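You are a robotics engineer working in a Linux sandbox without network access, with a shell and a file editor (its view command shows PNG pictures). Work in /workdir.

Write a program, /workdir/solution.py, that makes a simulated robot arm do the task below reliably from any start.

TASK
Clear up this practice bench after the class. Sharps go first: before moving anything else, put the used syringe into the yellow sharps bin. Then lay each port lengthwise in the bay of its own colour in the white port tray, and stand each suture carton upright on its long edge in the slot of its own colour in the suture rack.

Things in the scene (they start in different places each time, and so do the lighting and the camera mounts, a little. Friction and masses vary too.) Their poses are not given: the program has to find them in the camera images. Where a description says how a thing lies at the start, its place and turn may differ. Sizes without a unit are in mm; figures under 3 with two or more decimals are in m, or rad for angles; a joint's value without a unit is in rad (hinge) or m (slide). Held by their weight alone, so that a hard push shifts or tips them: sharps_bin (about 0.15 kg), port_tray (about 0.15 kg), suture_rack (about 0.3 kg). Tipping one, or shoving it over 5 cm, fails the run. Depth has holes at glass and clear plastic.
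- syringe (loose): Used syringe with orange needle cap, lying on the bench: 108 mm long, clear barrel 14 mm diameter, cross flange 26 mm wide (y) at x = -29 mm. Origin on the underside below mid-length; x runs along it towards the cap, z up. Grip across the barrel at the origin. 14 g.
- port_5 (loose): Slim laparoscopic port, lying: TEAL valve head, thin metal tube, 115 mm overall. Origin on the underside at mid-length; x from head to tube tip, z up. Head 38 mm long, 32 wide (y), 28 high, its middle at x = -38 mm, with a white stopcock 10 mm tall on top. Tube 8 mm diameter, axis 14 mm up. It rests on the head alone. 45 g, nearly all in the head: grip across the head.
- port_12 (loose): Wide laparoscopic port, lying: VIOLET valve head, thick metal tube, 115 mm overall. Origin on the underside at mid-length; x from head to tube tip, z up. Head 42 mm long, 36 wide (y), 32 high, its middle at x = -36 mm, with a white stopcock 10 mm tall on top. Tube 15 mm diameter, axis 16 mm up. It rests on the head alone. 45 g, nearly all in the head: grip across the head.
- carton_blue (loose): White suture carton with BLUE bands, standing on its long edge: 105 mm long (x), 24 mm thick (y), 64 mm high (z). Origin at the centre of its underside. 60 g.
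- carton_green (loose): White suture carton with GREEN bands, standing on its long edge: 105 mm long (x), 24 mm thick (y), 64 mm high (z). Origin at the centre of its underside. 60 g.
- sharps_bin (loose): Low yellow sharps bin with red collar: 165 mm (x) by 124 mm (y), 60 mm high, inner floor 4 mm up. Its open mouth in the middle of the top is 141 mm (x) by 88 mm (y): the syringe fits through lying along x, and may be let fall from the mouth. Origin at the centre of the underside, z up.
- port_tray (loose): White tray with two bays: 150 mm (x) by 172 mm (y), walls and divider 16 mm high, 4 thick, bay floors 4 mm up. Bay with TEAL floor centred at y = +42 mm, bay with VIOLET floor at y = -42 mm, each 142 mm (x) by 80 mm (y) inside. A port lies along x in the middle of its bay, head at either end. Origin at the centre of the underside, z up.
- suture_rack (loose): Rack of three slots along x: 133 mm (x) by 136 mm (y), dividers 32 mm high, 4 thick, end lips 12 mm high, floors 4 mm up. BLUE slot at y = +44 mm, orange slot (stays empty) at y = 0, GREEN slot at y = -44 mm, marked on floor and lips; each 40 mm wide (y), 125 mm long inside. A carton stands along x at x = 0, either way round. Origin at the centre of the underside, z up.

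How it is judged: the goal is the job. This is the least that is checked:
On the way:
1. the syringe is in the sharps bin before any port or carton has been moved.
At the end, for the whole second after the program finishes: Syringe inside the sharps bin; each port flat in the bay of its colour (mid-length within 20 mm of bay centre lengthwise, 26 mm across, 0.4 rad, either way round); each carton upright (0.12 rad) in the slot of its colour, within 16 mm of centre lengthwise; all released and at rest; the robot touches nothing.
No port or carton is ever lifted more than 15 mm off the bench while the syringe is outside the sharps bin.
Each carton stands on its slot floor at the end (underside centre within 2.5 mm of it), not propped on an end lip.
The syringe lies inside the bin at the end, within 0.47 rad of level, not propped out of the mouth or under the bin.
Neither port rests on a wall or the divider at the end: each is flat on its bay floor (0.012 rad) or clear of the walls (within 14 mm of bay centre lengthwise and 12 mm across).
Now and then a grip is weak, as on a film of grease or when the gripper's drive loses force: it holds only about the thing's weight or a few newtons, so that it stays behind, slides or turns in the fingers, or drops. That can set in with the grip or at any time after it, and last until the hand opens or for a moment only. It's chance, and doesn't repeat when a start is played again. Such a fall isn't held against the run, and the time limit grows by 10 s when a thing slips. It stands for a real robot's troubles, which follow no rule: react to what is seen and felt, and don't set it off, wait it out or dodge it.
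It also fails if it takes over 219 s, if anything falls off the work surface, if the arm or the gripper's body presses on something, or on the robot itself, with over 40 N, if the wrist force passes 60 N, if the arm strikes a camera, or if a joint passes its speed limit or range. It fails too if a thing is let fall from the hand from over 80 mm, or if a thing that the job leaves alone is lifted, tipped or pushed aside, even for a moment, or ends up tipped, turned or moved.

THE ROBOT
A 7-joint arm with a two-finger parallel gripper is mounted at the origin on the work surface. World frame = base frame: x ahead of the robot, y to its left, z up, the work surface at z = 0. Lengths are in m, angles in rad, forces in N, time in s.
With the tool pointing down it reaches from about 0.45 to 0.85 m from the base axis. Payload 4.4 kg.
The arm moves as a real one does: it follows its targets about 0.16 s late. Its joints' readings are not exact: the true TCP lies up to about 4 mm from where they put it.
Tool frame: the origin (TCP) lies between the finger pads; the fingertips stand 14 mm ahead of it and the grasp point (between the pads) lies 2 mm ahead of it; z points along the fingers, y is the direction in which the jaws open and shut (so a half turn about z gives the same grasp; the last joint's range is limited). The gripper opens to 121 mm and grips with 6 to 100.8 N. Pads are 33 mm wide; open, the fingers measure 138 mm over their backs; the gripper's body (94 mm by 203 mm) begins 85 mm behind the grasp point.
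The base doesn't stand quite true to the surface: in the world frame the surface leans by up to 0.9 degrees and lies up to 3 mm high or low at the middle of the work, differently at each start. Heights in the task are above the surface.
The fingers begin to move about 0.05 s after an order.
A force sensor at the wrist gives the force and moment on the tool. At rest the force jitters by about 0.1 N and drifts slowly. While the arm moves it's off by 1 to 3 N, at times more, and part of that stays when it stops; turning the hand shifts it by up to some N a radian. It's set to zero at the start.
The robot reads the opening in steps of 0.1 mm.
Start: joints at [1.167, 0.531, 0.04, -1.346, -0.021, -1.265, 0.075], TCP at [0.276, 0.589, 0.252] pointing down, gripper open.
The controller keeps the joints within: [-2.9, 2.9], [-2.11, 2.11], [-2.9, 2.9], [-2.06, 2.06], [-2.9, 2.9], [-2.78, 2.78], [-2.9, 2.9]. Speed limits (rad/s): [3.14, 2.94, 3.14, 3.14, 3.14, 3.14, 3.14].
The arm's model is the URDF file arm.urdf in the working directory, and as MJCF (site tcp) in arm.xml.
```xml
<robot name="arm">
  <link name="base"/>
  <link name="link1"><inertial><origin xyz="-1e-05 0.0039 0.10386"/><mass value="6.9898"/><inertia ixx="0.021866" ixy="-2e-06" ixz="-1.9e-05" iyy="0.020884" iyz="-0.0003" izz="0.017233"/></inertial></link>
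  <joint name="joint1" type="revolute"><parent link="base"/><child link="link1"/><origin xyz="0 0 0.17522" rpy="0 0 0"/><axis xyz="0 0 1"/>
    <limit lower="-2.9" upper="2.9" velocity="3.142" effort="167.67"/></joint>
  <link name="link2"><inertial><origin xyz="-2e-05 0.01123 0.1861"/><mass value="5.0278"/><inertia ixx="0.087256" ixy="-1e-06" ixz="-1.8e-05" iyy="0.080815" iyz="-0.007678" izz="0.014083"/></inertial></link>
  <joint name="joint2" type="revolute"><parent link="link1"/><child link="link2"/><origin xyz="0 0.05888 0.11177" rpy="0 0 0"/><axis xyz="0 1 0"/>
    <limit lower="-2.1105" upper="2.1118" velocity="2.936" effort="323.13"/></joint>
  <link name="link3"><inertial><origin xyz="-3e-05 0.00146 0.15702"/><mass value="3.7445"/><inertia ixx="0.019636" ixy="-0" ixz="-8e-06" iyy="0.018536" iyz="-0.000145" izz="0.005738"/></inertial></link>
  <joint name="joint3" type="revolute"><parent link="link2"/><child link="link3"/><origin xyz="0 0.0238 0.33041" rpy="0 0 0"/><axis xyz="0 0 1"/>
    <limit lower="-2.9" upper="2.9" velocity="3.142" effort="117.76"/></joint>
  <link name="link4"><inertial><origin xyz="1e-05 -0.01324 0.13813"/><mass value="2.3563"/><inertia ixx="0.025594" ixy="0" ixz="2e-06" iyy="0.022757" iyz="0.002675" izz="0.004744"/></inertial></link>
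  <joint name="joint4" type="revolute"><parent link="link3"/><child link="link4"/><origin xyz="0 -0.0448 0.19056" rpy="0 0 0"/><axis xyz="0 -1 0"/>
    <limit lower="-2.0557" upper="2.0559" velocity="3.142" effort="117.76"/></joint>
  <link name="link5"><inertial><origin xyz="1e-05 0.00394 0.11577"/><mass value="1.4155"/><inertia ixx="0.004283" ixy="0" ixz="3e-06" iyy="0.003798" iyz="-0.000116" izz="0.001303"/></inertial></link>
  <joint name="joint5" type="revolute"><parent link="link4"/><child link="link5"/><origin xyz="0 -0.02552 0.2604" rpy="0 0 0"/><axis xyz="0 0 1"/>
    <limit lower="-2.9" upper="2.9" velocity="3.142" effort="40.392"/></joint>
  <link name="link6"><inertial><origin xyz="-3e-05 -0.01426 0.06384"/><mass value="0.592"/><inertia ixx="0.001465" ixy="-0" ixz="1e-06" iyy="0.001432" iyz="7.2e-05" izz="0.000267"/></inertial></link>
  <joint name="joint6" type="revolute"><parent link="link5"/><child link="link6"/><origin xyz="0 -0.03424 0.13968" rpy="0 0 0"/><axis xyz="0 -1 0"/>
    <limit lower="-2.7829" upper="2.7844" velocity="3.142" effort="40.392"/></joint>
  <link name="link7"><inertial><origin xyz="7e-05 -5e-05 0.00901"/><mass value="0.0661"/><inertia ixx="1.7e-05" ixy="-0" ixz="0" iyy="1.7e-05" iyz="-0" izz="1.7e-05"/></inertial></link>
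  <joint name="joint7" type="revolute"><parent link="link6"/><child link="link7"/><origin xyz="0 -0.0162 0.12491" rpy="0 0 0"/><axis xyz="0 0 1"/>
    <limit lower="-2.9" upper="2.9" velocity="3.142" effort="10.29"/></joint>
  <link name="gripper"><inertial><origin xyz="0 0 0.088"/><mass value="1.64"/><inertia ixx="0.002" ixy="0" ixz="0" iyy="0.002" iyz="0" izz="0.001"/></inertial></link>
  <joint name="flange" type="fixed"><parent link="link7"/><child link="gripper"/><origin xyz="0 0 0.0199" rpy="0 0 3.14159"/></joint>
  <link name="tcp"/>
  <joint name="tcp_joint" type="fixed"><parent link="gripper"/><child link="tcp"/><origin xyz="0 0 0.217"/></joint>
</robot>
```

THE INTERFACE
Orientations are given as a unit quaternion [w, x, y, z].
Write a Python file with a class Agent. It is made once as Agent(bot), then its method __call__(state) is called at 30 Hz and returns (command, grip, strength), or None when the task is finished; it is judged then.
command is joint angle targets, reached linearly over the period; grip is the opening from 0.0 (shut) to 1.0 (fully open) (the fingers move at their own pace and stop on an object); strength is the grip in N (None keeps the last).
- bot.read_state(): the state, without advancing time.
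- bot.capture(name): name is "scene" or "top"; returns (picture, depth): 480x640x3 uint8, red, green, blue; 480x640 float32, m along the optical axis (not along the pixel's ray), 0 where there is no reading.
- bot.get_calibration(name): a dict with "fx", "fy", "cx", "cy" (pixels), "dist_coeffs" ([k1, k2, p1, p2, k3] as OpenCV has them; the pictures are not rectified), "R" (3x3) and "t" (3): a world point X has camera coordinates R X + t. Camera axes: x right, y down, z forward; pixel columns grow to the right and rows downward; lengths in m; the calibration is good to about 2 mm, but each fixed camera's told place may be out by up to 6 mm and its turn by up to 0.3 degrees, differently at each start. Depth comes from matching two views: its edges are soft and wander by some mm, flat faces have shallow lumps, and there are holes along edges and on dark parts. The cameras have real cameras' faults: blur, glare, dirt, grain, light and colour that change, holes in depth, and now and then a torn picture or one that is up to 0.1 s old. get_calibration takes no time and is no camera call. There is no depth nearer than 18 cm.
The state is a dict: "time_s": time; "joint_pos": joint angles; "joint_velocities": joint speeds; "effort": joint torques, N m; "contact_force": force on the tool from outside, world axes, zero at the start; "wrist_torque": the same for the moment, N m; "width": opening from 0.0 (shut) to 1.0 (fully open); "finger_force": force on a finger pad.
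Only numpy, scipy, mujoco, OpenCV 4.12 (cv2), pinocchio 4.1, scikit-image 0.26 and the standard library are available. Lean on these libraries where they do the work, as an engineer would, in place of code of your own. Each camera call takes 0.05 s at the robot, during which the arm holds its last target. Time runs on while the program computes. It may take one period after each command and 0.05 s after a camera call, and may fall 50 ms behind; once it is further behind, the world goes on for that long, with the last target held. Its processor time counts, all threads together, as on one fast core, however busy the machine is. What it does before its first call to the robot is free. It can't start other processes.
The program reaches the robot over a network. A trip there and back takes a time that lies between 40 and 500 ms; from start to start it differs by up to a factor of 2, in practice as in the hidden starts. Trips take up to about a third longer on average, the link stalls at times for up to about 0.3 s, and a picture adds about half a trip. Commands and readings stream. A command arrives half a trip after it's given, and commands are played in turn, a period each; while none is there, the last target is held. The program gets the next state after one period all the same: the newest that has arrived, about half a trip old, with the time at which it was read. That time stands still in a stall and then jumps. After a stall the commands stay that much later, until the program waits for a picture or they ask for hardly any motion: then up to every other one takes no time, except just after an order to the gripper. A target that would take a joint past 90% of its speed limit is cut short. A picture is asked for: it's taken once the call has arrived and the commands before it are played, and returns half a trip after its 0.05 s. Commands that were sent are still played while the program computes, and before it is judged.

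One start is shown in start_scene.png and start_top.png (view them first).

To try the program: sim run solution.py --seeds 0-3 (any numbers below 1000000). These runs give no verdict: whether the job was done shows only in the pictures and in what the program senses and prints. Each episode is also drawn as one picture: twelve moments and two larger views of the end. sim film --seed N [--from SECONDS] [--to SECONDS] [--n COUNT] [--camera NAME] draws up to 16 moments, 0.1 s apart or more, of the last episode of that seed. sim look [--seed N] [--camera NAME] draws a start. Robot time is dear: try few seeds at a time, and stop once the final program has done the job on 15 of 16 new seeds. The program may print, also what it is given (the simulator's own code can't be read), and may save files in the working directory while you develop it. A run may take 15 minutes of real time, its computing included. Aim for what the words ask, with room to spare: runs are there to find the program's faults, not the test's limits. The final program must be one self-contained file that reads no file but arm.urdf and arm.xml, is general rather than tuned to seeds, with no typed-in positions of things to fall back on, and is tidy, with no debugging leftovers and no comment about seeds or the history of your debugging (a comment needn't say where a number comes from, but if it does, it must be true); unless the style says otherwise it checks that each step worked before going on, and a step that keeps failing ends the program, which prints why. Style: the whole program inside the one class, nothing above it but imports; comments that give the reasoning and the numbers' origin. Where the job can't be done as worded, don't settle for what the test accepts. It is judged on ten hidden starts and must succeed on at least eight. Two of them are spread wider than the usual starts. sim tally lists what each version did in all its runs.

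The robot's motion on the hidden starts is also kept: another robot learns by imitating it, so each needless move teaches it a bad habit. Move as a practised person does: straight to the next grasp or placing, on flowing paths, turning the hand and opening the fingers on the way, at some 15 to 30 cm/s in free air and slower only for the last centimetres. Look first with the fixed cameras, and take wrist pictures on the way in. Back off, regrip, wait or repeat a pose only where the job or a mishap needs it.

```bash
cd /workdir; ls -la; cat arm.xml; sim --help; nproc
```

View /workdir/start_scene.png

View /workdir/start_top.png

```text
total 708
drwxr-xr-x  3 agent agent   4096 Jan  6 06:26 .
drwxr-xr-x 23 root  root    4096 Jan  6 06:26 ..
-rw-r--r--  1 agent agent   3484 Jan  1  1970 arm.urdf
-rw-r--r--  1 agent agent   2417 Jan  1  1970 arm.xml
drwxr-xr-x  2 agent agent   4096 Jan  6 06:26 pics
-rw-r--r--  1 agent agent 353046 Jan  1  1970 start_scene.png
-rw-r--r--  1 agent agent 347541 Jan  1  1970 start_top.png
<mujoco model="arm">
  <compiler angle="radian" eulerseq="XYZ"/>
  <worldbody>
    <body name="link1" pos="0 0 0.17522" euler="0 0 0">
      <joint name="joint1" axis="0 0 1" range="-2.9 2.9" armature="4.79"/>
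      <inertial pos="-1e-05 0.0039 0.10386" mass="6.9898" fullinertia="0.021866 0.020884 0.017233 -2e-06 -1.9e-05 -0.0003"/>
      <body name="link2" pos="0 0.05888 0.11177" euler="0 0 0">
        <joint name="joint2" axis="0 1 0" range="-2.1105 2.1118" armature="12.2"/>
        <inertial pos="-2e-05 0.01123 0.1861" mass="5.0278" fullinertia="0.087256 0.080815 0.014083 -1e-06 -1.8e-05 -0.007678"/>
        <body name="link3" pos="0 0.0238 0.33041" euler="0 0 0">
          <joint name="joint3" axis="0 0 1" range="-2.9 2.9" armature="2.65"/>
          <inertial pos="-3e-05 0.00146 0.15702" mass="3.7445" fullinertia="0.019636 0.018536 0.005738 -0 -8e-06 -0.000145"/>
          <body name="link4" pos="0 -0.0448 0.19056" euler="0 0 0">
            <joint name="joint4" axis="0 -1 0" range="-2.0557 2.0559" armature="1.63"/>
            <inertial pos="1e-05 -0.01324 0.13813" mass="2.3563" fullinertia="0.025594 0.022757 0.004744 0 2e-06 0.002675"/>
            <body name="link5" pos="0 -0.02552 0.2604" euler="0 0 0">
              <joint name="joint5" axis="0 0 1" range="-2.9 2.9" armature="0.284"/>
              <inertial pos="1e-05 0.00394 0.11577" mass="1.4155" fullinertia="0.004283 0.003798 0.001303 0 3e-06 -0.000116"/>
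              <body name="link6" pos="0 -0.03424 0.13968" euler="0 0 0">
                <joint name="joint6" axis="0 -1 0" range="-2.7829 2.7844" armature="0.27"/>
                <inertial pos="-3e-05 -0.01426 0.06384" mass="0.592" fullinertia="0.001465 0.001432 0.000267 -0 1e-06 7.2e-05"/>
                <body name="link7" pos="0 -0.0162 0.12491" euler="0 0 0">
                  <joint name="joint7" axis="0 0 1" range="-2.9 2.9" armature="0.0303"/>
                  <inertial pos="7e-05 -5e-05 0.00901" mass="0.0661" fullinertia="1.7e-05 1.7e-05 1.7e-05 -0 0 -0"/>
                  <body name="gripper" pos="0 0 0.0199" euler="0 0 3.14159">
                    <inertial pos="0 0 0.088" mass="1.64" diaginertia="0.002 0.002 0.001"/>
                    <site name="tcp" pos="0 0 0.217"/>
                  </body>
                </body>
              </body>
            </body>
          </body>
        </body>
      </body>
    </body>
  </worldbody>
</mujoco>usage: sim [-h] {run,look,film,tally} ...

positional arguments:
  {run,look,film,tally}

options:
  -h, --help            show this help message and exit
4
```

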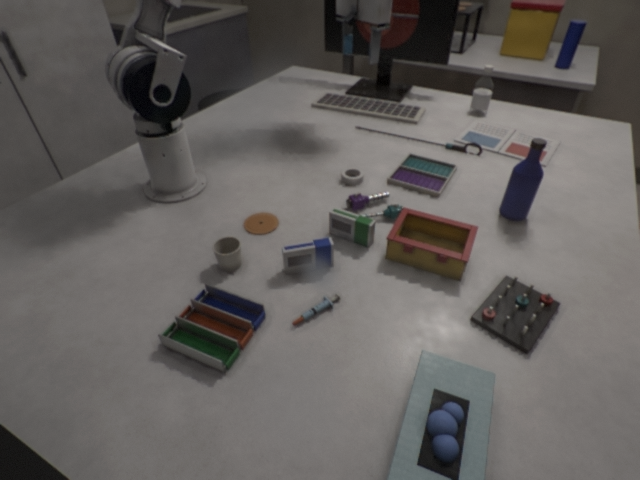

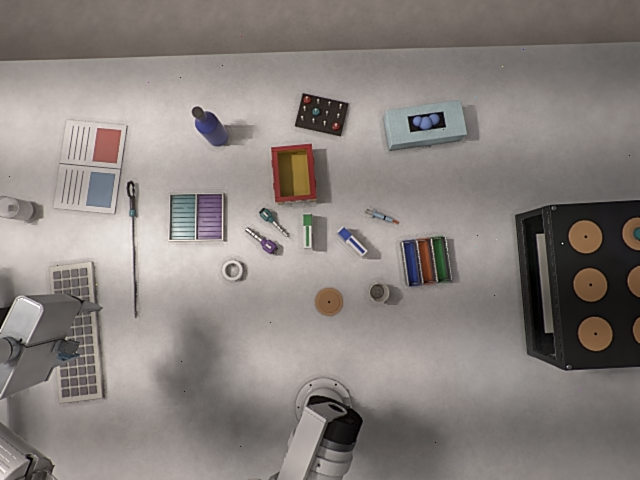

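```bash
cd /workdir; for c in run look film tally; do sim $c --help; done; ls pics; sim tally; python -V; python -c "import matplotlib; print(matplotlib.__version__)"
```

```bash
cd /workdir; time sim look --seed 1; sim look --seed 2 --camera top; ls pics
```

```text
usage: sim run [-h] [--seeds SEEDS] [--film] program

positional arguments:
  program

options:
  -h, --help     show this help message and exit
  --seeds SEEDS
  --film
usage: sim look [-h] [--seed SEED] [--camera CAMERA]

options:
  -h, --help       show this help message and exit
  --seed SEED
  --camera CAMERA
usage: sim film [-h] [--seed SEED] [--from START] [--to STOP] [--n N]
                [--camera CAMERA]

options:
  -h, --help       show this help message and exit
  --seed SEED
  --from START
  --to STOP
  --n N
  --camera CAMERA
usage: sim tally [-h] [program]

positional arguments:
  program

options:
  -h, --help  show this help message and exit
no runs yet
Python 3.13.15
Traceback (most recent call last):
  File "<string>", line 1, in <module>
    import matplotlib; print(matplotlib.__version__)
    ^^^^^^^^^^^^^^^^^
ModuleNotFoundError: No module named 'matplotlib'
```

```text
picture: /workdir/pics/look_1.png
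picture: /workdir/pics/look_2.png
look_1.png
look_2.png

real	0m2.138s
user	0m0.017s
sys	0m0.010s
```

View /workdir/pics/look_1.png

View /workdir/pics/look_2.png

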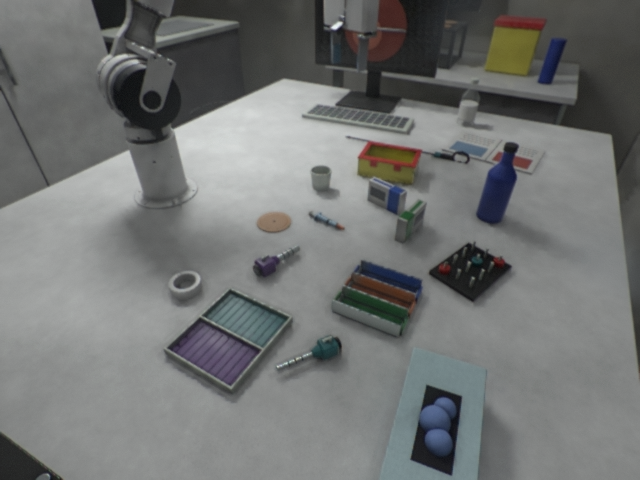

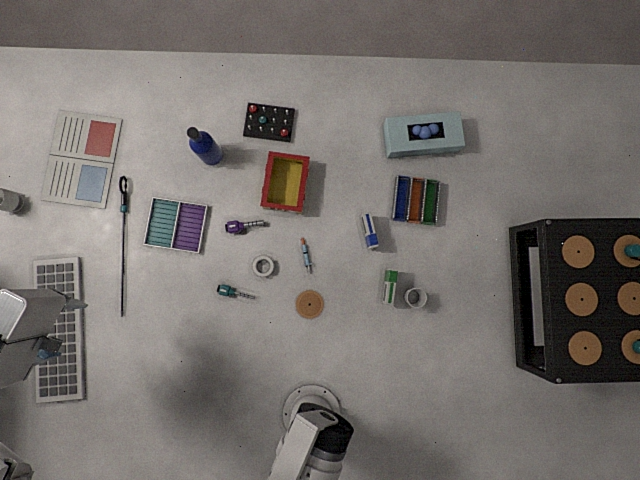

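```bash
cd /workdir; mkdir -p data dev; cat > dev/grab.py <<'E'
import numpy as np, time, pickle, os
class Agent:
    def __init__(s,bot):
        s.bot=bot
    def __call__(s,state):
        d={'state':state,'cal':{n:s.bot.get_calibration(n) for n in('top','scene')},'top':[],'scene':[]}
        for i in range(3):
            for n in('top','scene'):
                d[n].append(s.bot.capture(n)); print(n,s.bot.read_state()['time_s'])
        name='/workdir/data/g_%d.pkl'%(time.time()*1000)
        pickle.dump(d,open(name,'wb')); print(name,os.getcwd(),state,d['cal'])
        return None
E
time sim run dev/grab.py --seeds 0-3; ls data pics
```

```text
seed 0: ran (3.58 s)
  peaks (forces smoothed over 0.04 s; joint_speed as a share of its limit): {'wrist_N': 0.03, 'joint_speed': 0.0}
  printed:
    top 0.2667
    scene 0.6583
    top 1.0417
    scene 1.4
    top 1.8083
    scene 2.175
    /workdir/data/g_1799216833037.pkl /workdir {'time_s': 0.0, 'joint_pos': array([ 1.16729512,  0.53188133,  0.04038537, -1.34582614, -0.02126752,
           -1.2650229 ,  0.07541557]), 'joint_velocities': array([-0.00213767, -0.00088474, -0.00160176,  0.00059203,  0.00026263,
            0.00218112,  0.00074017]), 'effort': array([-1.29766640e-01, -4.64652391e+01, -2.27126642e+00,  1.81348405e+01,
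           -1.06089129e+00, -4.79980741e-02,  8.75816327e-03]), 'contact_force': array([0., 0., 0.]), 'wrist_torque': array([-0.00336574, -0.00217709, -0.00506261]), 'finger_force': 0.0, 'width': 1.0004128137384412} {'top': {'fx': 390.29, 'fy': 389.74, 'cx': 325.39, 'cy': 240.27, 'dist_coeffs': array([-0.05142,  0.05872, -0.00047,  0.00085, -0.01933]), 'R': array([[-0.00734962, -0.99995354, -0.00623729],
           [-0.99619467,  0.00786342, -0.08680064],
           [ 0.08684565,  0.0055756 , -0.99620618]]), 't': array([-0.03047192,  0.52123271,  1.13403611])}, 'scene': {'fx': 392.41, 'fy': 391.91, 'cx': 322.59, 'cy': 239.52, 'dist_coeffs': array([-5.412e-02,  6.110e-02, -9.800e-04, -9.000e-05, -2.060e-02]), 'R': array([[ 0.87243955,  0.48870395,  0.00420362],
           [ 0.3182658 , -0.56160211, -0.76374731],
           [-0.37088557,  0.66766123, -0.64550165]]), 't': array([-0.43277254, -0.14864904,  1.10154586])}}
seed 1: ran (3.18 s)
  peaks (forces smoothed over 0.04 s; joint_speed as a share of its limit): {'wrist_N': 0.03, 'joint_speed': 0.0}
  printed:
    top 0.2083
    scene 0.5333
    top 0.85
    scene 1.1583
    top 1.4667
    scene 1.7917
    /workdir/data/g_1799216832574.pkl /workdir {'time_s': 0.0, 'joint_pos': array([ 1.16731801,  0.53121502,  0.04037523, -1.34583677, -0.02125997,
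           -1.26500775,  0.07539595]), 'joint_velocities': array([-0.00171076, -0.00022567,  0.00217608,  0.00157159,  0.00167439,
            0.00226486,  0.00078823]), 'effort': array([-5.77891553e-01, -4.93849639e+01, -2.36334730e+00,  1.82760659e+01,
           -1.08984374e+00,  1.36150227e-02,  8.37814598e-03]), 'contact_force': array([0., 0., 0.]), 'wrist_torque': array([ 0.00499584, -0.01143024,  0.00338175]), 'finger_force': 0.0, 'width': 1.0004128137384412} {'top': {'fx': 390.29, 'fy': 389.74, 'cx': 325.39, 'cy': 240.27, 'dist_coeffs': array([-0.05142,  0.05872, -0.00047,  0.00085, -0.01933]), 'R': array([[-2.01359719e-02, -9.99796019e-01, -1.56940830e-03],
           [-9.96231512e-01,  2.01965886e-02, -8.43497066e-02],
           [ 8.43641976e-02, -1.34969318e-04, -9.96434977e-01]]), 't': array([-0.00924258,  0.51713046,  1.1549027 ])}, 'scene': {'fx': 392.41, 'fy': 391.91, 'cx': 322.59, 'cy': 239.52, 'dist_coeffs': array([-5.412e-02,  6.110e-02, -9.800e-04, -9.000e-05, -2.060e-02]), 'R': array([[ 0.87816139,  0.47834696, -0.00409474],
           [ 0.28783152, -0.5352066 , -0.79417058],
           [-0.38208061,  0.69623134, -0.60768111]]), 't': array([-0.43983071, -0.13192533,  1.09612602])}}
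seed 2: ran (3.49 s)
  peaks (forces smoothed over 0.04 s; joint_speed as a share of its limit): {'wrist_N': 0.02, 'joint_speed': 0.0}
  printed:
    top 0.2583
    scene 0.6083
    top 0.975
    scene 1.3583
    top 1.7167
    scene 2.0917
    /workdir/data/g_1799216831864.pkl /workdir {'time_s': 0.0, 'joint_pos': array([ 1.16731552,  0.53121518,  0.04037735, -1.34582784, -0.02127719,
           -1.26498671,  0.07540263]), 'joint_velocities': array([ 0.00139409,  0.00072144,  0.00102137, -0.00165105,  0.00119773,
            0.00154041,  0.00010927]), 'effort': array([-1.93064753e-02, -5.00651843e+01, -2.25436048e+00,  1.81123693e+01,
           -1.04947235e+00, -5.72450568e-02, -1.64445806e-03]), 'contact_force': array([0., 0., 0.]), 'wrist_torque': array([ 0.00125818,  0.00656403, -0.00357502]), 'finger_force': 0.0, 'width': 1.0004128137384412} {'top': {'fx': 390.29, 'fy': 389.74, 'cx': 325.39, 'cy': 240.27, 'dist_coeffs': array([-0.05142,  0.05872, -0.00047,  0.00085, -0.01933]), 'R': array([[ 0.0145226 , -0.99977103,  0.01571569],
           [-0.9953838 , -0.01594655, -0.09464037],
           [ 0.09486931, -0.01426872, -0.99538747]]), 't': array([-0.0408151 ,  0.52220828,  1.15309829])}, 'scene': {'fx': 392.41, 'fy': 391.91, 'cx': 322.59, 'cy': 239.52, 'dist_coeffs': array([-5.412e-02,  6.110e-02, -9.800e-04, -9.000e-05, -2.060e-02]), 'R': array([[ 0.86937523,  0.49400706, -0.01198867],
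           [ 0.31130529, -0.56636766, -0.76309677],
           [-0.38376519,  0.6596853 , -0.64617303]]), 't': array([-0.43532552, -0.1622073 ,  1.0998119 ])}}
seed 3: ran (3.91 s)
  peaks (forces smoothed over 0.04 s; joint_speed as a share of its limit): {'wrist_N': 0.02, 'joint_speed': 0.0}
  printed:
    top 0.2917
    scene 0.7333
    top 1.1583
    scene 1.5917
    top 2.0417
    scene 2.4833
    /workdir/data/g_1799216833017.pkl /workdir {'time_s': 0.0, 'joint_pos': array([ 1.16728808,  0.53121276,  0.0403594 , -1.34648143, -0.02126196,
           -1.26499993,  0.07540548]), 'joint_velocities': array([ 0.00039412,  0.00101839, -0.00049606, -0.00080053,  0.00012196,
           -0.00167541,  0.00038696]), 'effort': array([ 6.13029155e-01, -5.00162637e+01, -1.98455757e+00,  1.66558229e+01,
           -9.94177462e-01, -4.90683243e-02,  1.09245557e-02]), 'contact_force': array([0., 0., 0.]), 'wrist_torque': array([-0.00332495, -0.00462228, -0.00706826]), 'finger_force': 0.0, 'width': 1.0004128137384412} {'top': {'fx': 390.29, 'fy': 389.74, 'cx': 325.39, 'cy': 240.27, 'dist_coeffs': array([-0.05142,  0.05872, -0.00047,  0.00085, -0.01933]), 'R': array([[ 0.02354814, -0.99964332, -0.01259844],
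           [-0.99676681, -0.0225083 , -0.07713171],
           [ 0.07682063,  0.01437402, -0.99694131]]), 't': array([-0.02009094,  0.49968949,  1.16098365])}, 'scene': {'fx': 392.41, 'fy': 391.91, 'cx': 322.59, 'cy': 239.52, 'dist_coeffs': array([-5.412e-02,  6.110e-02, -9.800e-04, -9.000e-05, -2.060e-02]), 'R': array([[ 0.86792804,  0.49657345,  0.0107574 ],
           [ 0.33003983, -0.56039898, -0.75962273],
           [-0.37118005,  0.66284824, -0.650275  ]]), 't': array([-0.43301314, -0.17523766,  1.10291112])}}
4 run
data:
g_1799216831864.pkl
g_1799216832574.pkl
g_1799216833017.pkl
g_1799216833037.pkl

pics:
look_1.png
look_2.png

real	0m7.060s
user	0m0.027s
sys	0m0.004s
```

```bash
cd /workdir; cat > dev/grab.sh <<'E'
#!/bin/bash
# capture-only probe; files are renamed by seed
sim run dev/grab.py --seeds $1 > dev/grab.log
awk '/^seed/{s=$2; sub(":","",s)} /data\/g_/{print "mv "$1" data/s"s".pkl"}' dev/grab.log | sh
E
chmod +x dev/grab.sh; cd data; mv g_1799216833037.pkl s0.pkl; mv g_1799216832574.pkl s1.pkl; mv g_1799216831864.pkl s2.pkl; mv g_1799216833017.pkl s3.pkl; cd ..; dev/grab.sh 4-15; ls data
cat > dev/view.py <<'E'
import pickle,numpy as np,cv2,sys
def cloud(cal,dep):
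    K=np.array([[cal['fx'],0,cal['cx']],[0,cal['fy'],cal['cy']],[0,0,1]])
    u,v=np.meshgrid(np.arange(640.),np.arange(480.))
    n=cv2.undistortPoints(np.stack([u,v],-1).reshape(-1,1,2),K,cal['dist_coeffs']).reshape(480,640,2)
    P=np.dstack([n*dep[...,None],dep])
    return (P-cal['t'])@cal['R']
if __name__=='__main__':
  s=int(sys.argv[1]); d=pickle.load(open(f'data/s{s}.pkl','rb'))
  rows=[]
  for n,box in(('top',(140,90,490,330)),('scene',(150,140,500,380))):
    im,dep=d[n][0]; W=cloud(d['cal'][n],dep)
    z=W[...,2]; m=(dep>0)&(abs(z)<.02)&(W[...,0]>.3)&(W[...,0]<.9)&(abs(W[...,1])<.5)
    for i in range(4):
        A=np.c_[W[m][:,:2],np.ones(m.sum())]; c=np.linalg.lstsq(A,z[m],rcond=None)[0]
        h=z-W[...,0]*c[0]-W[...,1]*c[1]-c[2]; m&=abs(h)<2.5*h[m].std()
    print(n,c,h[m].std(),-d['cal'][n]['R'].T@d['cal'][n]['t'])
    hv=cv2.applyColorMap(np.clip((h+.01)/.08*255,0,255).astype('u1'),cv2.COLORMAP_TURBO); hv[dep==0]=0
    x0,y0,x1,y1=box
    rows.append(np.hstack([cv2.resize(a[y0:y1,x0:x1],None,fx=2.8,fy=2.8,interpolation=cv2.INTER_CUBIC if k==0 else cv2.INTER_NEAREST) for k,a in enumerate((im[...,::-1],hv))]))
  cv2.imwrite('pics/v.png',np.vstack(rows))
E
python dev/view.py 0
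```

View /workdir/pics/v.png

```text
s0.pkl
s1.pkl
s10.pkl
s11.pkl
s12.pkl
s13.pkl
s14.pkl
s15.pkl
s2.pkl
s3.pkl
s4.pkl
s5.pkl
s6.pkl
s7.pkl
s8.pkl
s9.pkl
top [-0.00179367  0.00989082  0.00159367] 0.003151629982796242 [ 0.42053918 -0.04089211  1.17478705]
scene [-0.00600519  0.0125677   0.01209343] 0.0018031091955877825 [ 0.83342524 -0.60744342  0.59933858]
```

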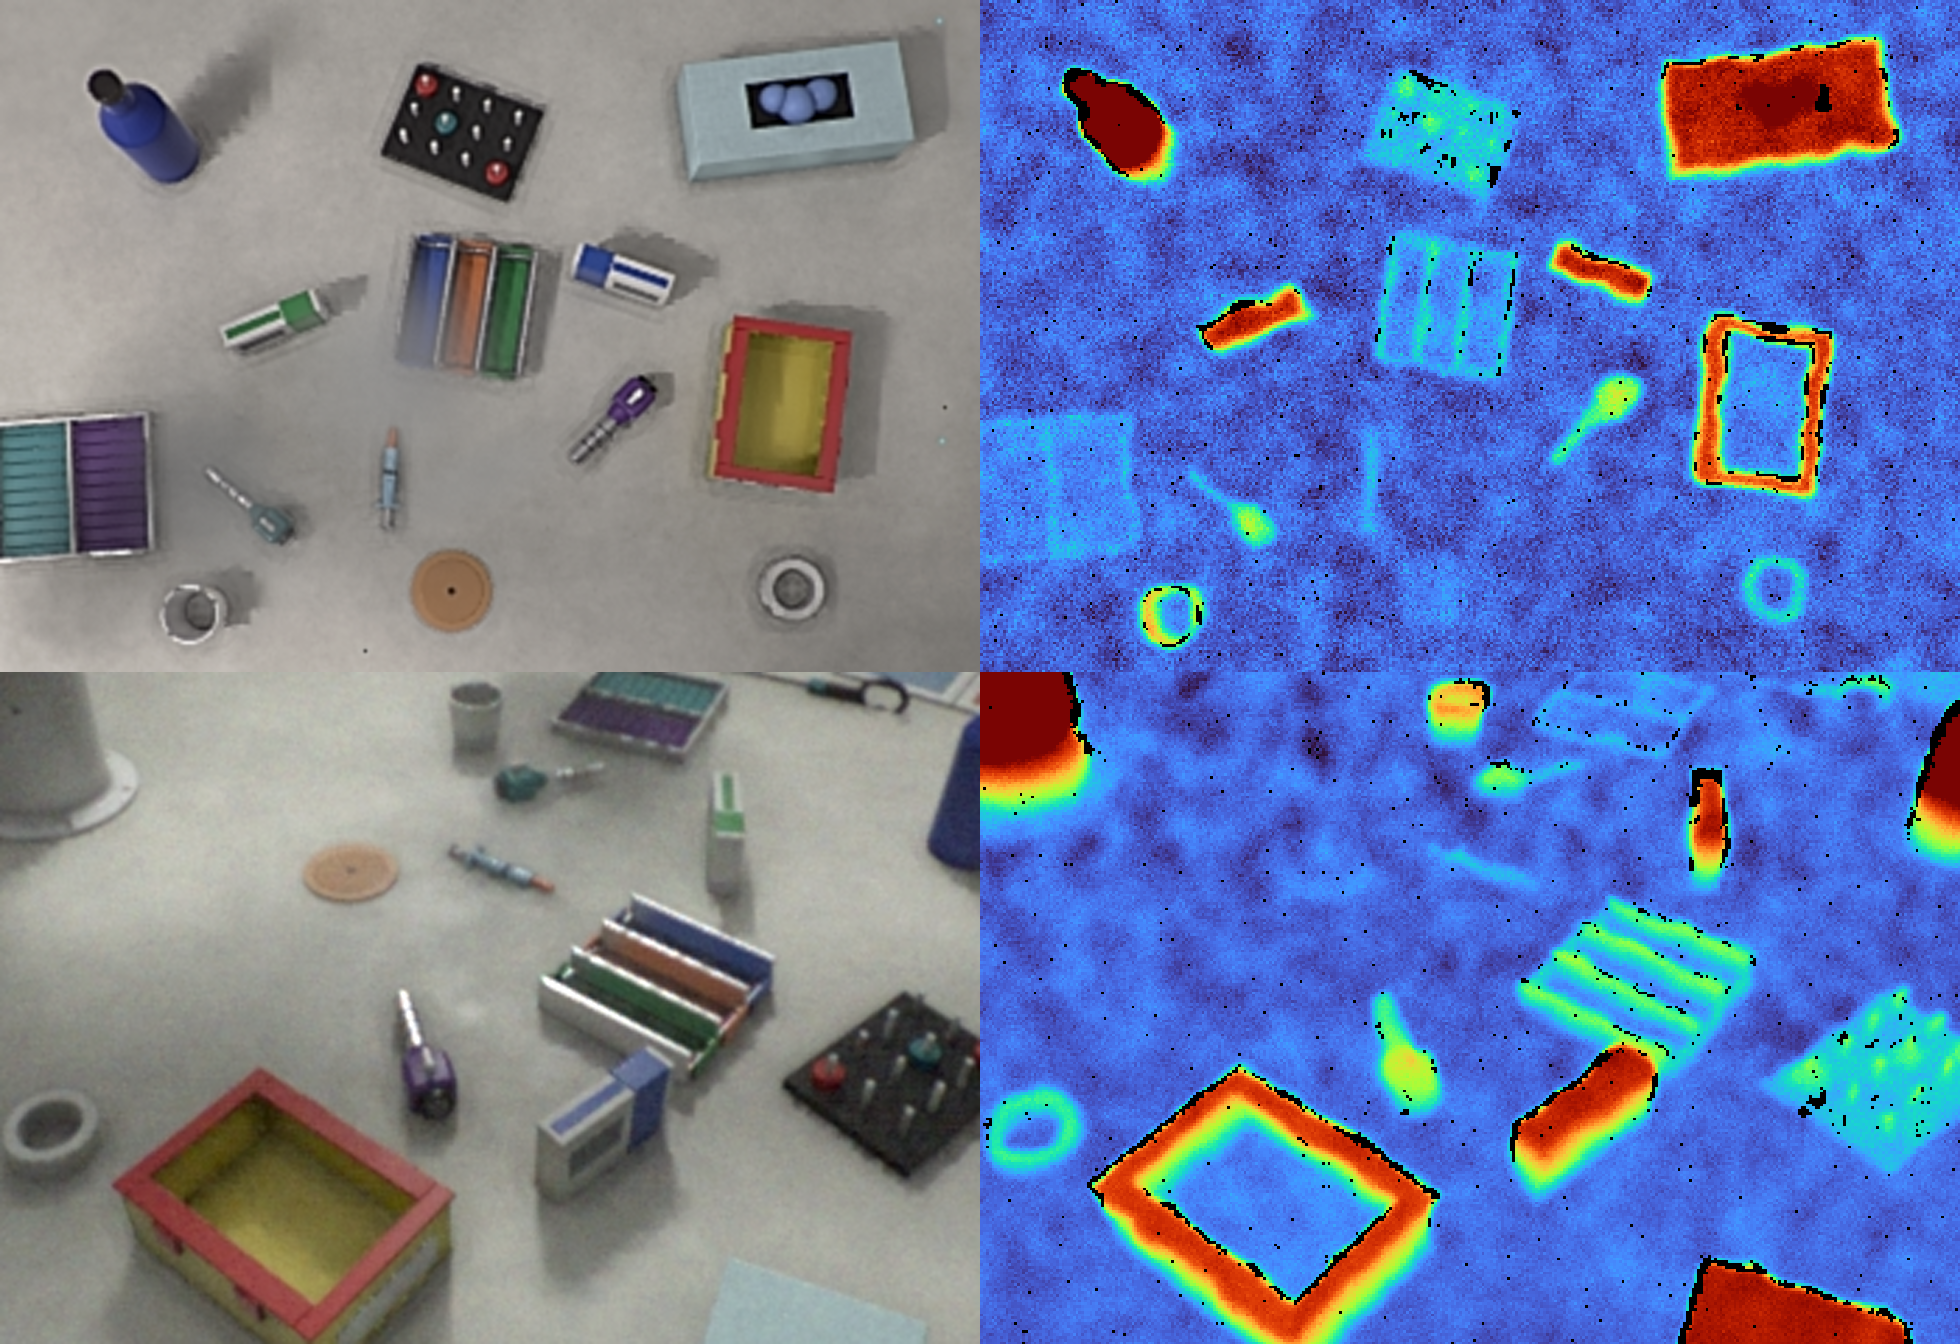

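```bash
cd /workdir; cat > dev/mosaic.py <<'E'
import pickle,numpy as np,cv2,sys
sys.path.insert(0,'dev')
from view import cloud
def ortho(cal,im,z,res=.002,xr=(.25,.95),yr=(-.55,.55)):
    X,Y=np.meshgrid(np.arange(xr[1],xr[0],-res),np.arange(yr[1],yr[0],-res),indexing='ij')
    K=np.array([[cal['fx'],0,cal['cx']],[0,cal['fy'],cal['cy']],[0,0,1]])
    P=np.dstack([X,Y,X*0+z]).reshape(-1,3)
    uv=cv2.projectPoints(P,cv2.Rodrigues(cal['R'])[0],cal['t'],K,cal['dist_coeffs'])[0].reshape(*X.shape,2).astype('f4')
    return cv2.remap(im,uv[...,0],uv[...,1],cv2.INTER_CUBIC)
if __name__=='__main__':
  ims=[]
  for s in range(int(sys.argv[1]),int(sys.argv[2])):
    d=pickle.load(open(f'data/s{s}.pkl','rb'))
    o=ortho(d['cal']['top'],d['top'][0][0],.01)[...,::-1].copy()
    cv2.putText(o,str(s),(5,25),0,.8,(0,0,255),2); ims.append(o)
    out=[]
    for n in('top','scene'):
      im,dep=d[n][0]; W=cloud(d['cal'][n],dep)
      z=W[...,2]; m=(dep>0)&(abs(z)<.03)&(W[...,0]>.3)&(W[...,0]<.9)&(abs(W[...,1])<.5)
      for i in range(5):
        A=np.c_[W[m][:,:2]-[.6,0],np.ones(m.sum())]; c=np.linalg.lstsq(A,z[m],rcond=None)[0]
        h=z-(W[...,0]-.6)*c[0]-W[...,1]*c[1]-c[2]; m&=abs(h)<2.5*h[m].std()
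      out+=[np.round(c*1000,1),np.round(-d['cal'][n]['R'].T@d['cal'][n]['t'],3)]
    print(s,*out)
  cv2.imwrite('pics/v.png',np.vstack([np.hstack(ims[i:i+4]) for i in range(0,len(ims),4)]))
E
python dev/mosaic.py 0 16
```

View /workdir/pics/v.png

```text
0 [-1.9  9.9  0.5] [ 0.421 -0.041  1.175] [-6.1 12.6  8.5] [ 0.833 -0.607  0.599]
1 [-14.5   4.   -2.6] [ 0.418 -0.02   1.194] [-13.2   2.8  -4.5] [ 0.843 -0.623  0.56 ]
2 [ 5.4 11.8  6.5] [ 0.411 -0.016  1.198] [ 2.4 16.2 -0.2] [ 0.851 -0.602  0.582]
3 [12.7  0.4 -4.5] [ 0.409 -0.026  1.196] [12.8  2.  -2. ] [ 0.843 -0.614  0.589]
4 [-11.4  -2.8   0.4] [ 0.414 -0.03   1.201] [-12.7  -1.4   6.9] [ 0.855 -0.585  0.59 ]
5 [-1.  13.1 -3.7] [ 0.413 -0.024  1.184] [-3.6 11.7 -2.2] [ 0.84  -0.622  0.579]
6 [-9.9 -1.2 -1.3] [ 0.453 -0.038  1.19 ] [-9.8  3.5  4.2] [ 0.841 -0.61   0.592]
7 [10.1 11.6 -1.4] [ 0.391 -0.044  1.178] [ 3.2 13.3  5.6] [ 0.824 -0.626  0.559]
8 [-6.9 -2.   2.9] [ 0.441 -0.011  1.189] [-4.8 -5.4 -2.2] [ 0.869 -0.603  0.561]
9 [-7.7 -5.6  2.6] [ 0.425 -0.015  1.198] [-8.8 -0.8 -0.8] [ 0.847 -0.592  0.573]
10 [-12.5   9.9  -0.2] [ 0.452 -0.037  1.206] [-8.3  9.   0.2] [ 0.842 -0.601  0.581]
11 [ 2.8 -6.1  5.7] [ 0.403 -0.023  1.201] [ 3.3 -6.4 -0.9] [ 0.825 -0.583  0.589]
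12 [10.5 -3.3  3.3] [ 0.411 -0.005  1.187] [11.8 -9.3 -4. ] [ 0.834 -0.592  0.606]
13 [-4.7  4.9 -1.9] [ 0.447 -0.028  1.201] [-7.3  3.2 -2.6] [ 0.863 -0.604  0.586]
14 [ 5.9 -7.7  2.3] [ 0.426 -0.014  1.19 ] [ 7.  -1.8  1.9] [ 0.848 -0.609  0.586]
15 [-1.9 13.6  5.9] [ 0.407 -0.03   1.196] [ 1.9 15.9 -0.5] [ 0.834 -0.634  0.565]
```

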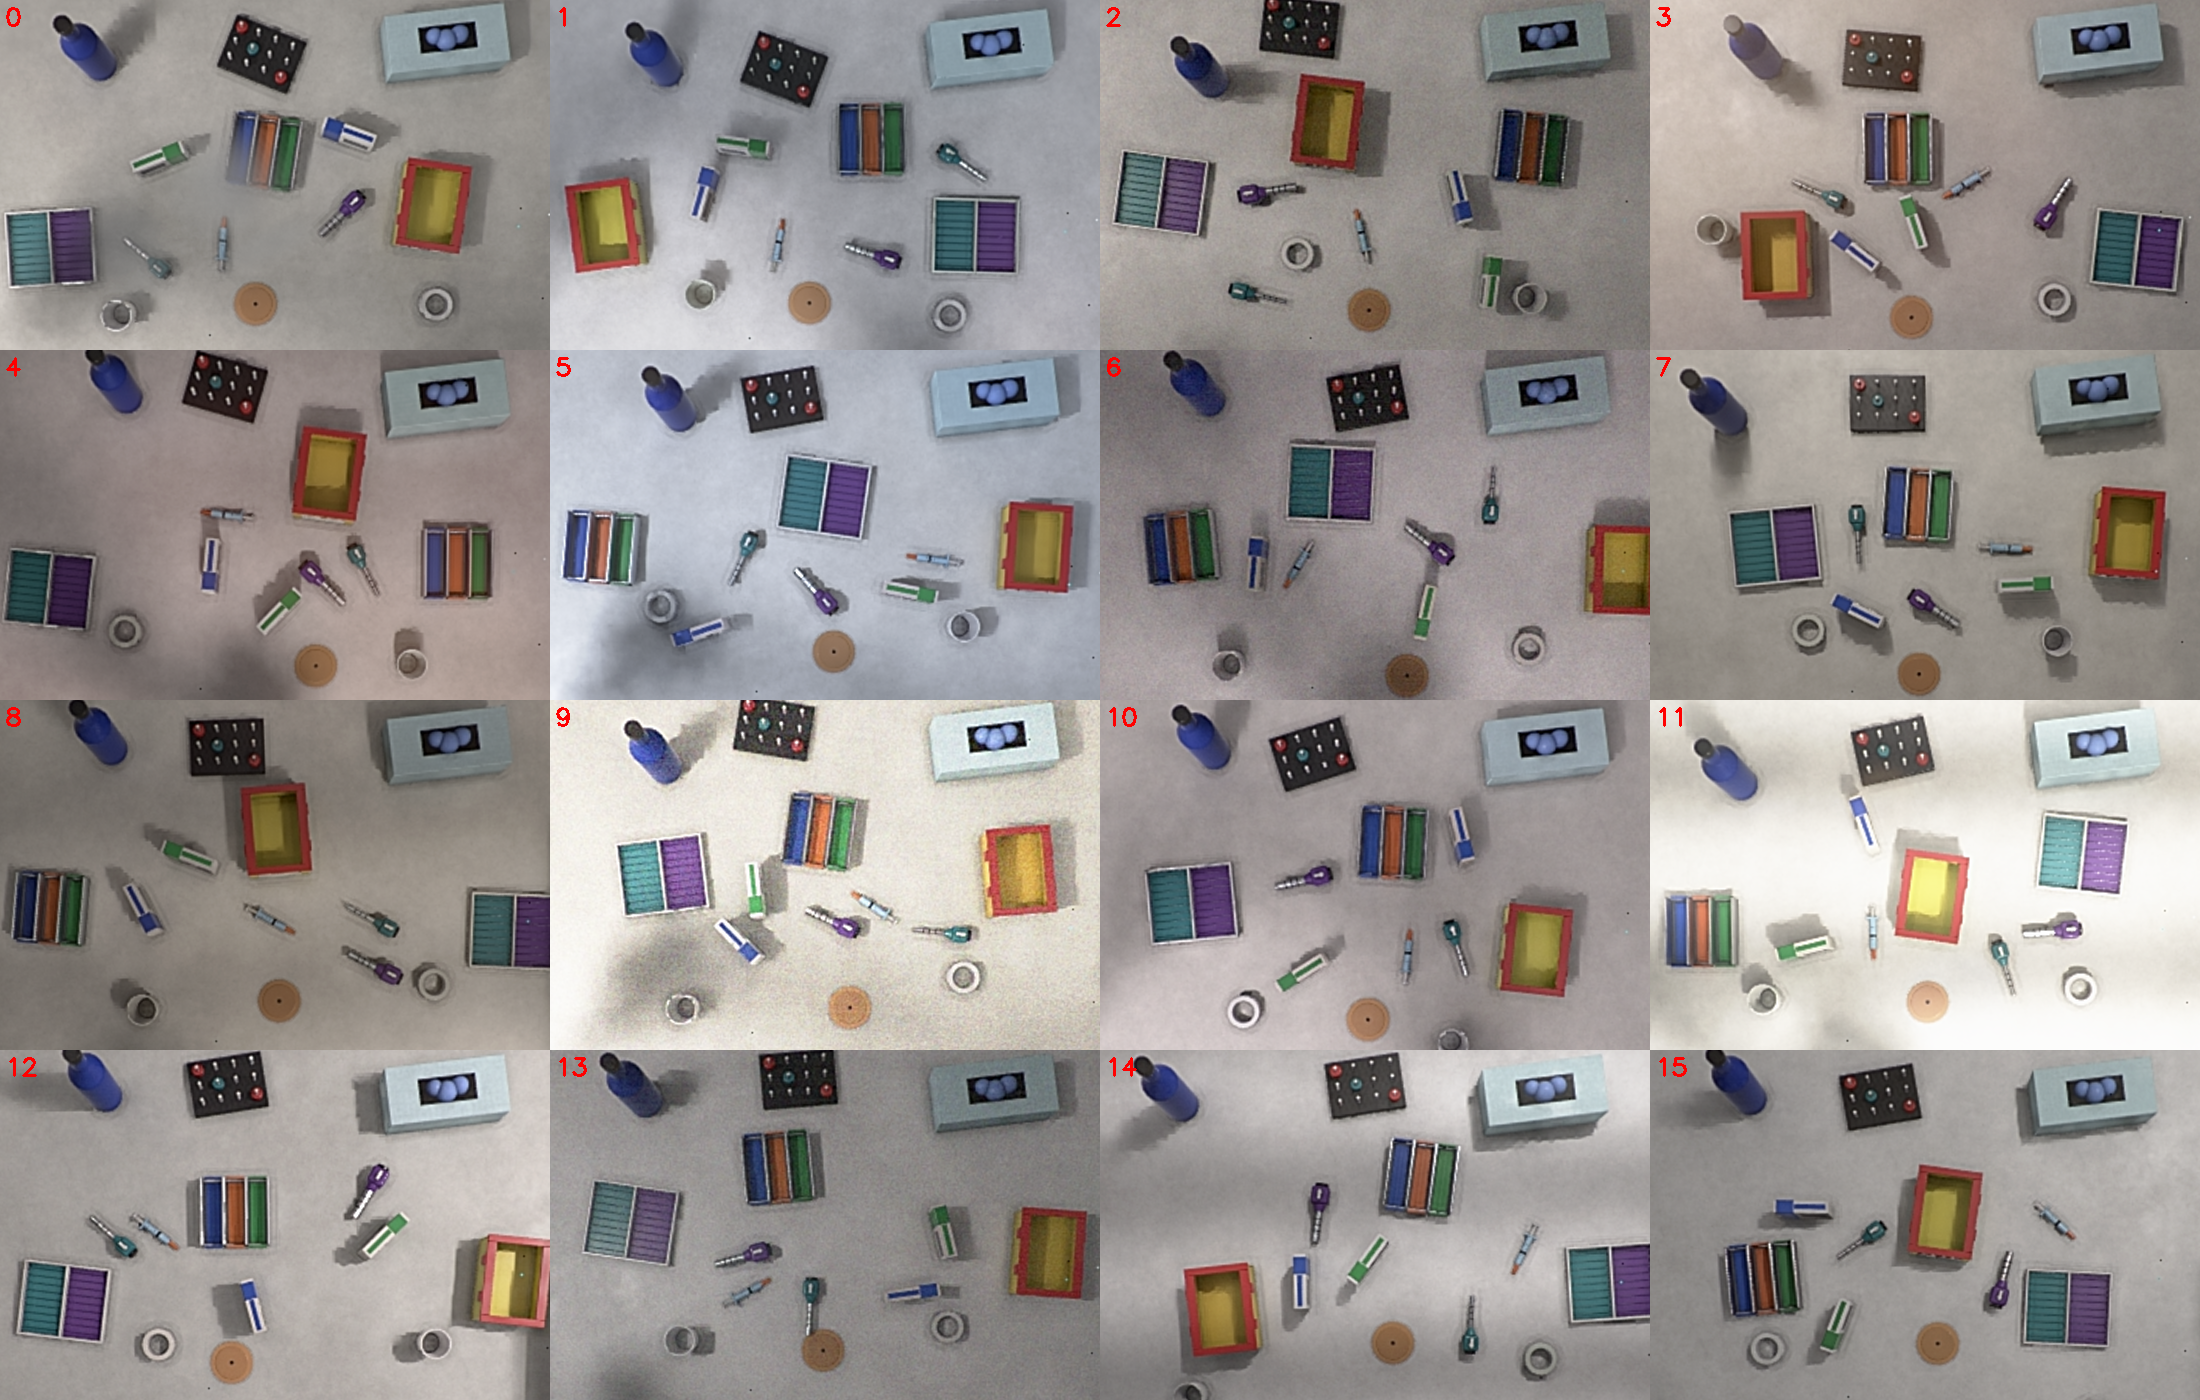

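```bash
cd /workdir; cat > dev/reach.py <<'E'
import mujoco,numpy as np
from scipy.optimize import minimize
m=mujoco.MjModel.from_xml_path('arm.xml'); d=mujoco.MjData(m)
def fk(q):
    d.qpos[:]=q; mujoco.mj_kinematics(m,d); return d.site_xpos[0].copy(),d.site_xmat[0].reshape(3,3).copy()
q0=np.array([1.167, 0.531, 0.04, -1.346, -0.021, -1.265, 0.075]); print(fk(q0)); print(d.xpos)
lim=np.array([2.9,2.11,2.9,2.03,2.9,2.78,2.9])
for z in(0.015,.05,.15):
  for q3 in(-1.2,-.9,-.6,-.3,0,.3,.6,.9,1.2):
    def con(q):
        p,R=fk(q); return [p[1],p[2]-z,R[0,2],R[1,2],q[2]-q3]
    r=minimize(lambda q:fk(q)[0][0],[0,.5,q3,-1.9,0,-.7,0],constraints={'type':'eq','fun':con},bounds=list(zip(-lim,lim)))
    print(z,q3,round(r.fun,3),r.x.round(2),r.success)
E
python dev/reach.py
```

```text
(array([0.27570643, 0.58850182, 0.25253503]), array([[ 4.24105626e-01,  9.05612707e-01, -2.09023167e-04],
       [ 9.05612731e-01, -4.24105617e-01,  8.66118552e-05],
       [-1.02111026e-05, -2.26026616e-04, -9.99999974e-01]]))
[[ 0.          0.          0.        ]
 [ 0.          0.          0.17522   ]
 [-0.05414463  0.02313467  0.28699   ]
 [-0.01028916  0.18634784  0.57190291]
 [ 0.06939743  0.25891803  0.73531579]
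 [ 0.18134355  0.48185486  0.65640656]
 [ 0.26063758  0.59422243  0.61434869]
 [ 0.27575595  0.5884813   0.48943503]
 [ 0.27575179  0.58848303  0.46953503]]
0.015 -1.2 0.391 [ 0.74  1.13 -1.2  -2.03  1.29 -1.07  0.  ] True
0.015 -0.9 0.403 [ 0.65  0.88 -0.9  -2.03  1.03 -0.78  0.  ] True
0.015 -0.6 0.425 [ 0.49  0.72 -0.6  -2.03  0.71 -0.61  0.  ] True
0.015 -0.3 0.456 [ 0.3   0.63 -0.3  -2.03  0.35 -0.53 -0.  ] True
0.015 0 0.49 [ 0.08  0.58  0.   -2.03  0.   -0.53  0.  ] True
0.015 0.3 0.522 [-0.15  0.58  0.3  -2.03 -0.3  -0.58  0.  ] True
0.015 0.6 0.55 [-0.37  0.61  0.6  -2.03 -0.55 -0.67  0.  ] True
0.015 0.9 0.573 [-0.57  0.69  0.9  -2.03 -0.76 -0.8   0.  ] True
0.015 1.2 0.589 [-0.74  0.82  1.2  -2.03 -0.95 -1.   -0.  ] True
0.05 -1.2 0.384 [ 0.76  1.02 -1.2  -2.03  1.18 -1.04  0.  ] True
0.05 -0.9 0.398 [ 0.67  0.78 -0.9  -2.03  0.9  -0.79  0.  ] True
0.05 -0.6 0.422 [ 0.51  0.63 -0.6  -2.03  0.59 -0.65  0.  ] True
0.05 -0.3 0.451 [ 0.3   0.55 -0.3  -2.03  0.28 -0.6   0.  ] True
0.05 0 0.482 [ 0.08  0.51  0.   -2.03 -0.   -0.6  -0.  ] True
0.05 0.3 0.512 [-0.15  0.51  0.3  -2.03 -0.24 -0.64  0.  ] True
0.05 0.6 0.54 [-0.37  0.53  0.6  -2.03 -0.46 -0.71  0.  ] True
0.05 0.9 0.563 [-0.57  0.6   0.9  -2.03 -0.65 -0.82  0.  ] True
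0.05 1.2 0.58 [-0.75  0.73  1.2  -2.03 -0.84 -0.99 -0.  ] True
0.15 -1.2 0.351 [ 0.9   0.69 -1.2  -2.03  0.79 -0.99  0.  ] True
0.15 -0.9 0.37 [ 0.78  0.49 -0.9  -2.03  0.51 -0.86 -0.  ] True
0.15 -0.6 0.393 [ 0.58  0.38 -0.6  -2.03  0.29 -0.82  0.  ] True
0.15 -0.3 0.418 [ 0.33  0.32 -0.3  -2.03  0.13 -0.81 -0.  ] True
0.15 0 0.445 [ 0.09  0.29  0.   -2.03  0.   -0.82  0.  ] True
0.15 0.3 0.471 [-0.16  0.29  0.3  -2.03 -0.11 -0.84  0.  ] True
0.15 0.6 0.496 [-0.39  0.31  0.6  -2.03 -0.23 -0.87 -0.  ] True
0.15 0.9 0.518 [-0.61  0.36  0.9  -2.03 -0.35 -0.91  0.  ] True
0.15 1.2 0.538 [-0.8   0.45  1.2  -2.03 -0.5  -1.   -0.  ] True
```

```bash
cd /workdir; cat > dev/probe.py <<'E'
import numpy as np, time, pickle, cv2, mujoco
from scipy import ndimage
from scipy.spatial.transform import Rotation as Rot
def cloud(cal,dep):
    K=np.array([[cal['fx'],0,cal['cx']],[0,cal['fy'],cal['cy']],[0,0,1]])
    u,v=np.meshgrid(np.arange(640.),np.arange(480.))
    n=cv2.undistortPoints(np.stack([u,v],-1).reshape(-1,1,2),K,cal['dist_coeffs']).reshape(480,640,2)
    return (np.dstack([n*dep[...,None],dep])-cal['t'])@cal['R']
class Agent:
    def __init__(s,bot):
        s.bot=bot; s.m=mujoco.MjModel.from_xml_path('arm.xml'); s.d=mujoco.MjData(s.m); s.g=s.run(); s.log=[]; s.pics=[]; s.grip=1.; s.touch=[]
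    def fk(s,q):
        s.d.qpos[:]=q; mujoco.mj_kinematics(s.m,s.d); return s.d.site_xpos[0].copy(),s.d.site_xmat[0].reshape(3,3).copy()
    def ik(s,p,yaw,q):
        R=Rot.from_euler('xz',[np.pi,yaw]).as_matrix(); q=q.copy(); J=np.zeros((6,7)); f=[0,1,3,4,5,6]
        q[2]=np.interp(np.hypot(*p[:2]),[.4,.45,.62],[-1.1,-.62,0])
        for i in range(8):
            a,b=s.fk(q); mujoco.mj_comPos(s.m,s.d); mujoco.mj_jacSite(s.m,s.d,J[:3],J[3:],0)
            e=np.r_[p-a,Rot.from_matrix(R@b.T).as_rotvec()]
            q[f]+=np.linalg.solve(J[:,f],e)
            if abs(e).max()<1e-5:break
        return q
    def __call__(s,st):
        s.st=st
        try: q=next(s.g)
        except StopIteration:
            name='/workdir/data/g_%d.pkl'%(time.time()*1e6)
            pickle.dump(dict(log=s.log,pics=s.pics,cal=s.cal,touch=s.touch),open(name,'wb')); print(name); return None
        s.log.append((st,q.copy(),s.grip)); return q,s.grip,30
    def move(s,p,yaw,T):
        p=np.array(p); n=int(T*30); p0,y0=s.p,s.yaw
        for i in range(1,n+1):
            u=i/n; u=u**3*(10-15*u+6*u*u); s.p=p0+(p-p0)*u; s.yaw=y0+(yaw-y0)*u; s.q=s.ik(s.p,s.yaw,s.q); yield s.q
    def hold(s,T):
        for i in range(int(T*30)): yield s.q
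    def look(s):
        r={n:s.bot.capture(n) for n in('top','scene')}; r['st']=s.bot.read_state(); r['q']=s.q.copy(); s.pics.append(r); return r
    def run(s):
        s.cal={n:s.bot.get_calibration(n) for n in('top','scene')}
        s.q=s.st['joint_pos'].copy(); s.p,R=s.fk(s.q); s.yaw=np.arctan2(R[1,0],R[0,0])
        r=s.look(); dep=r['top'][1]; W=cloud(s.cal['top'],dep)
        z=W[...,2]; m=(dep>0)&(abs(z)<.03)&(W[...,0]>.3)&(W[...,0]<.9)&(abs(W[...,1])<.5)
        for i in range(4):
            c=np.linalg.lstsq(np.c_[W[m][:,:2],np.ones(m.sum())],z[m],rcond=None)[0]
            h=z-W[...,0]*c[0]-W[...,1]*c[1]-c[2]; m&=abs(h)<2.5*h[m].std()
        h[dep==0]=0
        free=ndimage.distance_transform_edt(cv2.blur(h,(3,3))<.007); rad=np.hypot(W[...,0],W[...,1])
        for k,(y0,y1) in enumerate(((.1,.35),(-.35,-.1))):
            ok=(W[...,1]>y0)&(W[...,1]<y1)&(rad>.48)&(rad<.72)&(W[...,0]<.66)&(dep>0)
            i=np.unravel_index(np.argmax(free*ok),ok.shape); x,y=W[i][:2]; z0=c@[x,y,1]; print('free',free[i]*3,x,y,z0)
            yaw=np.random.default_rng().uniform(-1.5,1.5)
            s.grip=.4
            yield from s.move([x,y,.17],yaw+.8,2.5); yield from s.hold(.3); s.look()
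            yield from s.move([x,y,z0+.065],yaw,1.2); yield from s.hold(.3); s.look()
            yield from s.move([x,y,z0+.028],yaw,.7); yield from s.hold(.5)
            f0=s.st['contact_force'][2]; i0=len(s.log)
            while s.st['contact_force'][2]-f0<4 and s.p[2]>z0-.002:
                s.p=s.p-[0,0,.004/30]; s.q=s.ik(s.p,s.yaw,s.q); yield s.q
            yield from s.hold(.7); s.touch.append((i0,len(s.log)))
            print('touch',s.p[2]-.014-z0,s.fk(s.st['joint_pos'])[0][2]-.014-z0,s.st['contact_force'],f0)
            yield from s.move([x,y,.17],yaw,1.)
        s.grip=0.
        yield from s.move([.66,-.42,.33],.3,2.); s.grip=.6; yield from s.hold(1); s.look()
        yield from s.move([.66,-.42,.33],-1.,1.); yield from s.hold(.3); s.look()
E
cat > dev/probe.sh <<'E'
sim run dev/probe.py --seeds $1 | tee dev/grab.log
awk '/^seed/{s=$2; sub(":","",s)} /data\/g_/{print "mv "$1" data/p"s".pkl"}' dev/grab.log | sh
E
time sh dev/probe.sh 0-1; ls pics
```

```text
seed 0: ran (34.22 s, 0.14 s of it while the program computed)
  peaks (forces smoothed over 0.04 s; joint_speed as a share of its limit): {'wrist_N': 40.82, 'joint_speed': 0.71}
  printed:
    free 91.09335870413386 0.5224217063674106 0.2000347472219568 0.0026736786209750622
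    touch -0.0029333333333332345 -0.001217314782059708 [-2.96670152 -4.4089833  24.00441838] -0.051386571123394814
    free 68.01470429252781 0.45019112220306146 -0.16783327769314257 -0.0008458028403956072
    touch -0.0027999999999999015 -0.0005966809809347122 [-1.20243968  3.97703344 40.4928753 ] 0.040660030445759006
    /workdir/data/g_1799217069908400.pkl
seed 1: ran (33.6 s, 0.08 s of it while the program computed)
  peaks (forces smoothed over 0.04 s; joint_speed as a share of its limit): {'wrist_N': 21.3, 'joint_speed': 0.7}
  printed:
    free 76.36753236814712 0.6389942175269673 0.3305886379180159 -0.0017544744976072382
    touch -0.0053333333333332265 -0.003910618220655071 [-5.47471747 -1.52515754 12.99884507] 0.14028350117088567
    free 75.53806987208503 0.5300718214488944 -0.13611823892850716 -0.002025978757861411
    touch -0.0027999999999999007 -0.0013888060750029971 [-4.28105155  1.72629337 21.14598528] 0.30465277557922155
    /workdir/data/g_1799217070361389.pkl
seed 0 drawn, picture: /workdir/pics/film_18_0.png
seed 1 drawn, picture: /workdir/pics/film_18_1.png
2 run
film_18_0.png
film_18_1.png
look_1.png
look_2.png
v.png

real	0m18.041s
user	0m0.027s
sys	0m0.015s
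```

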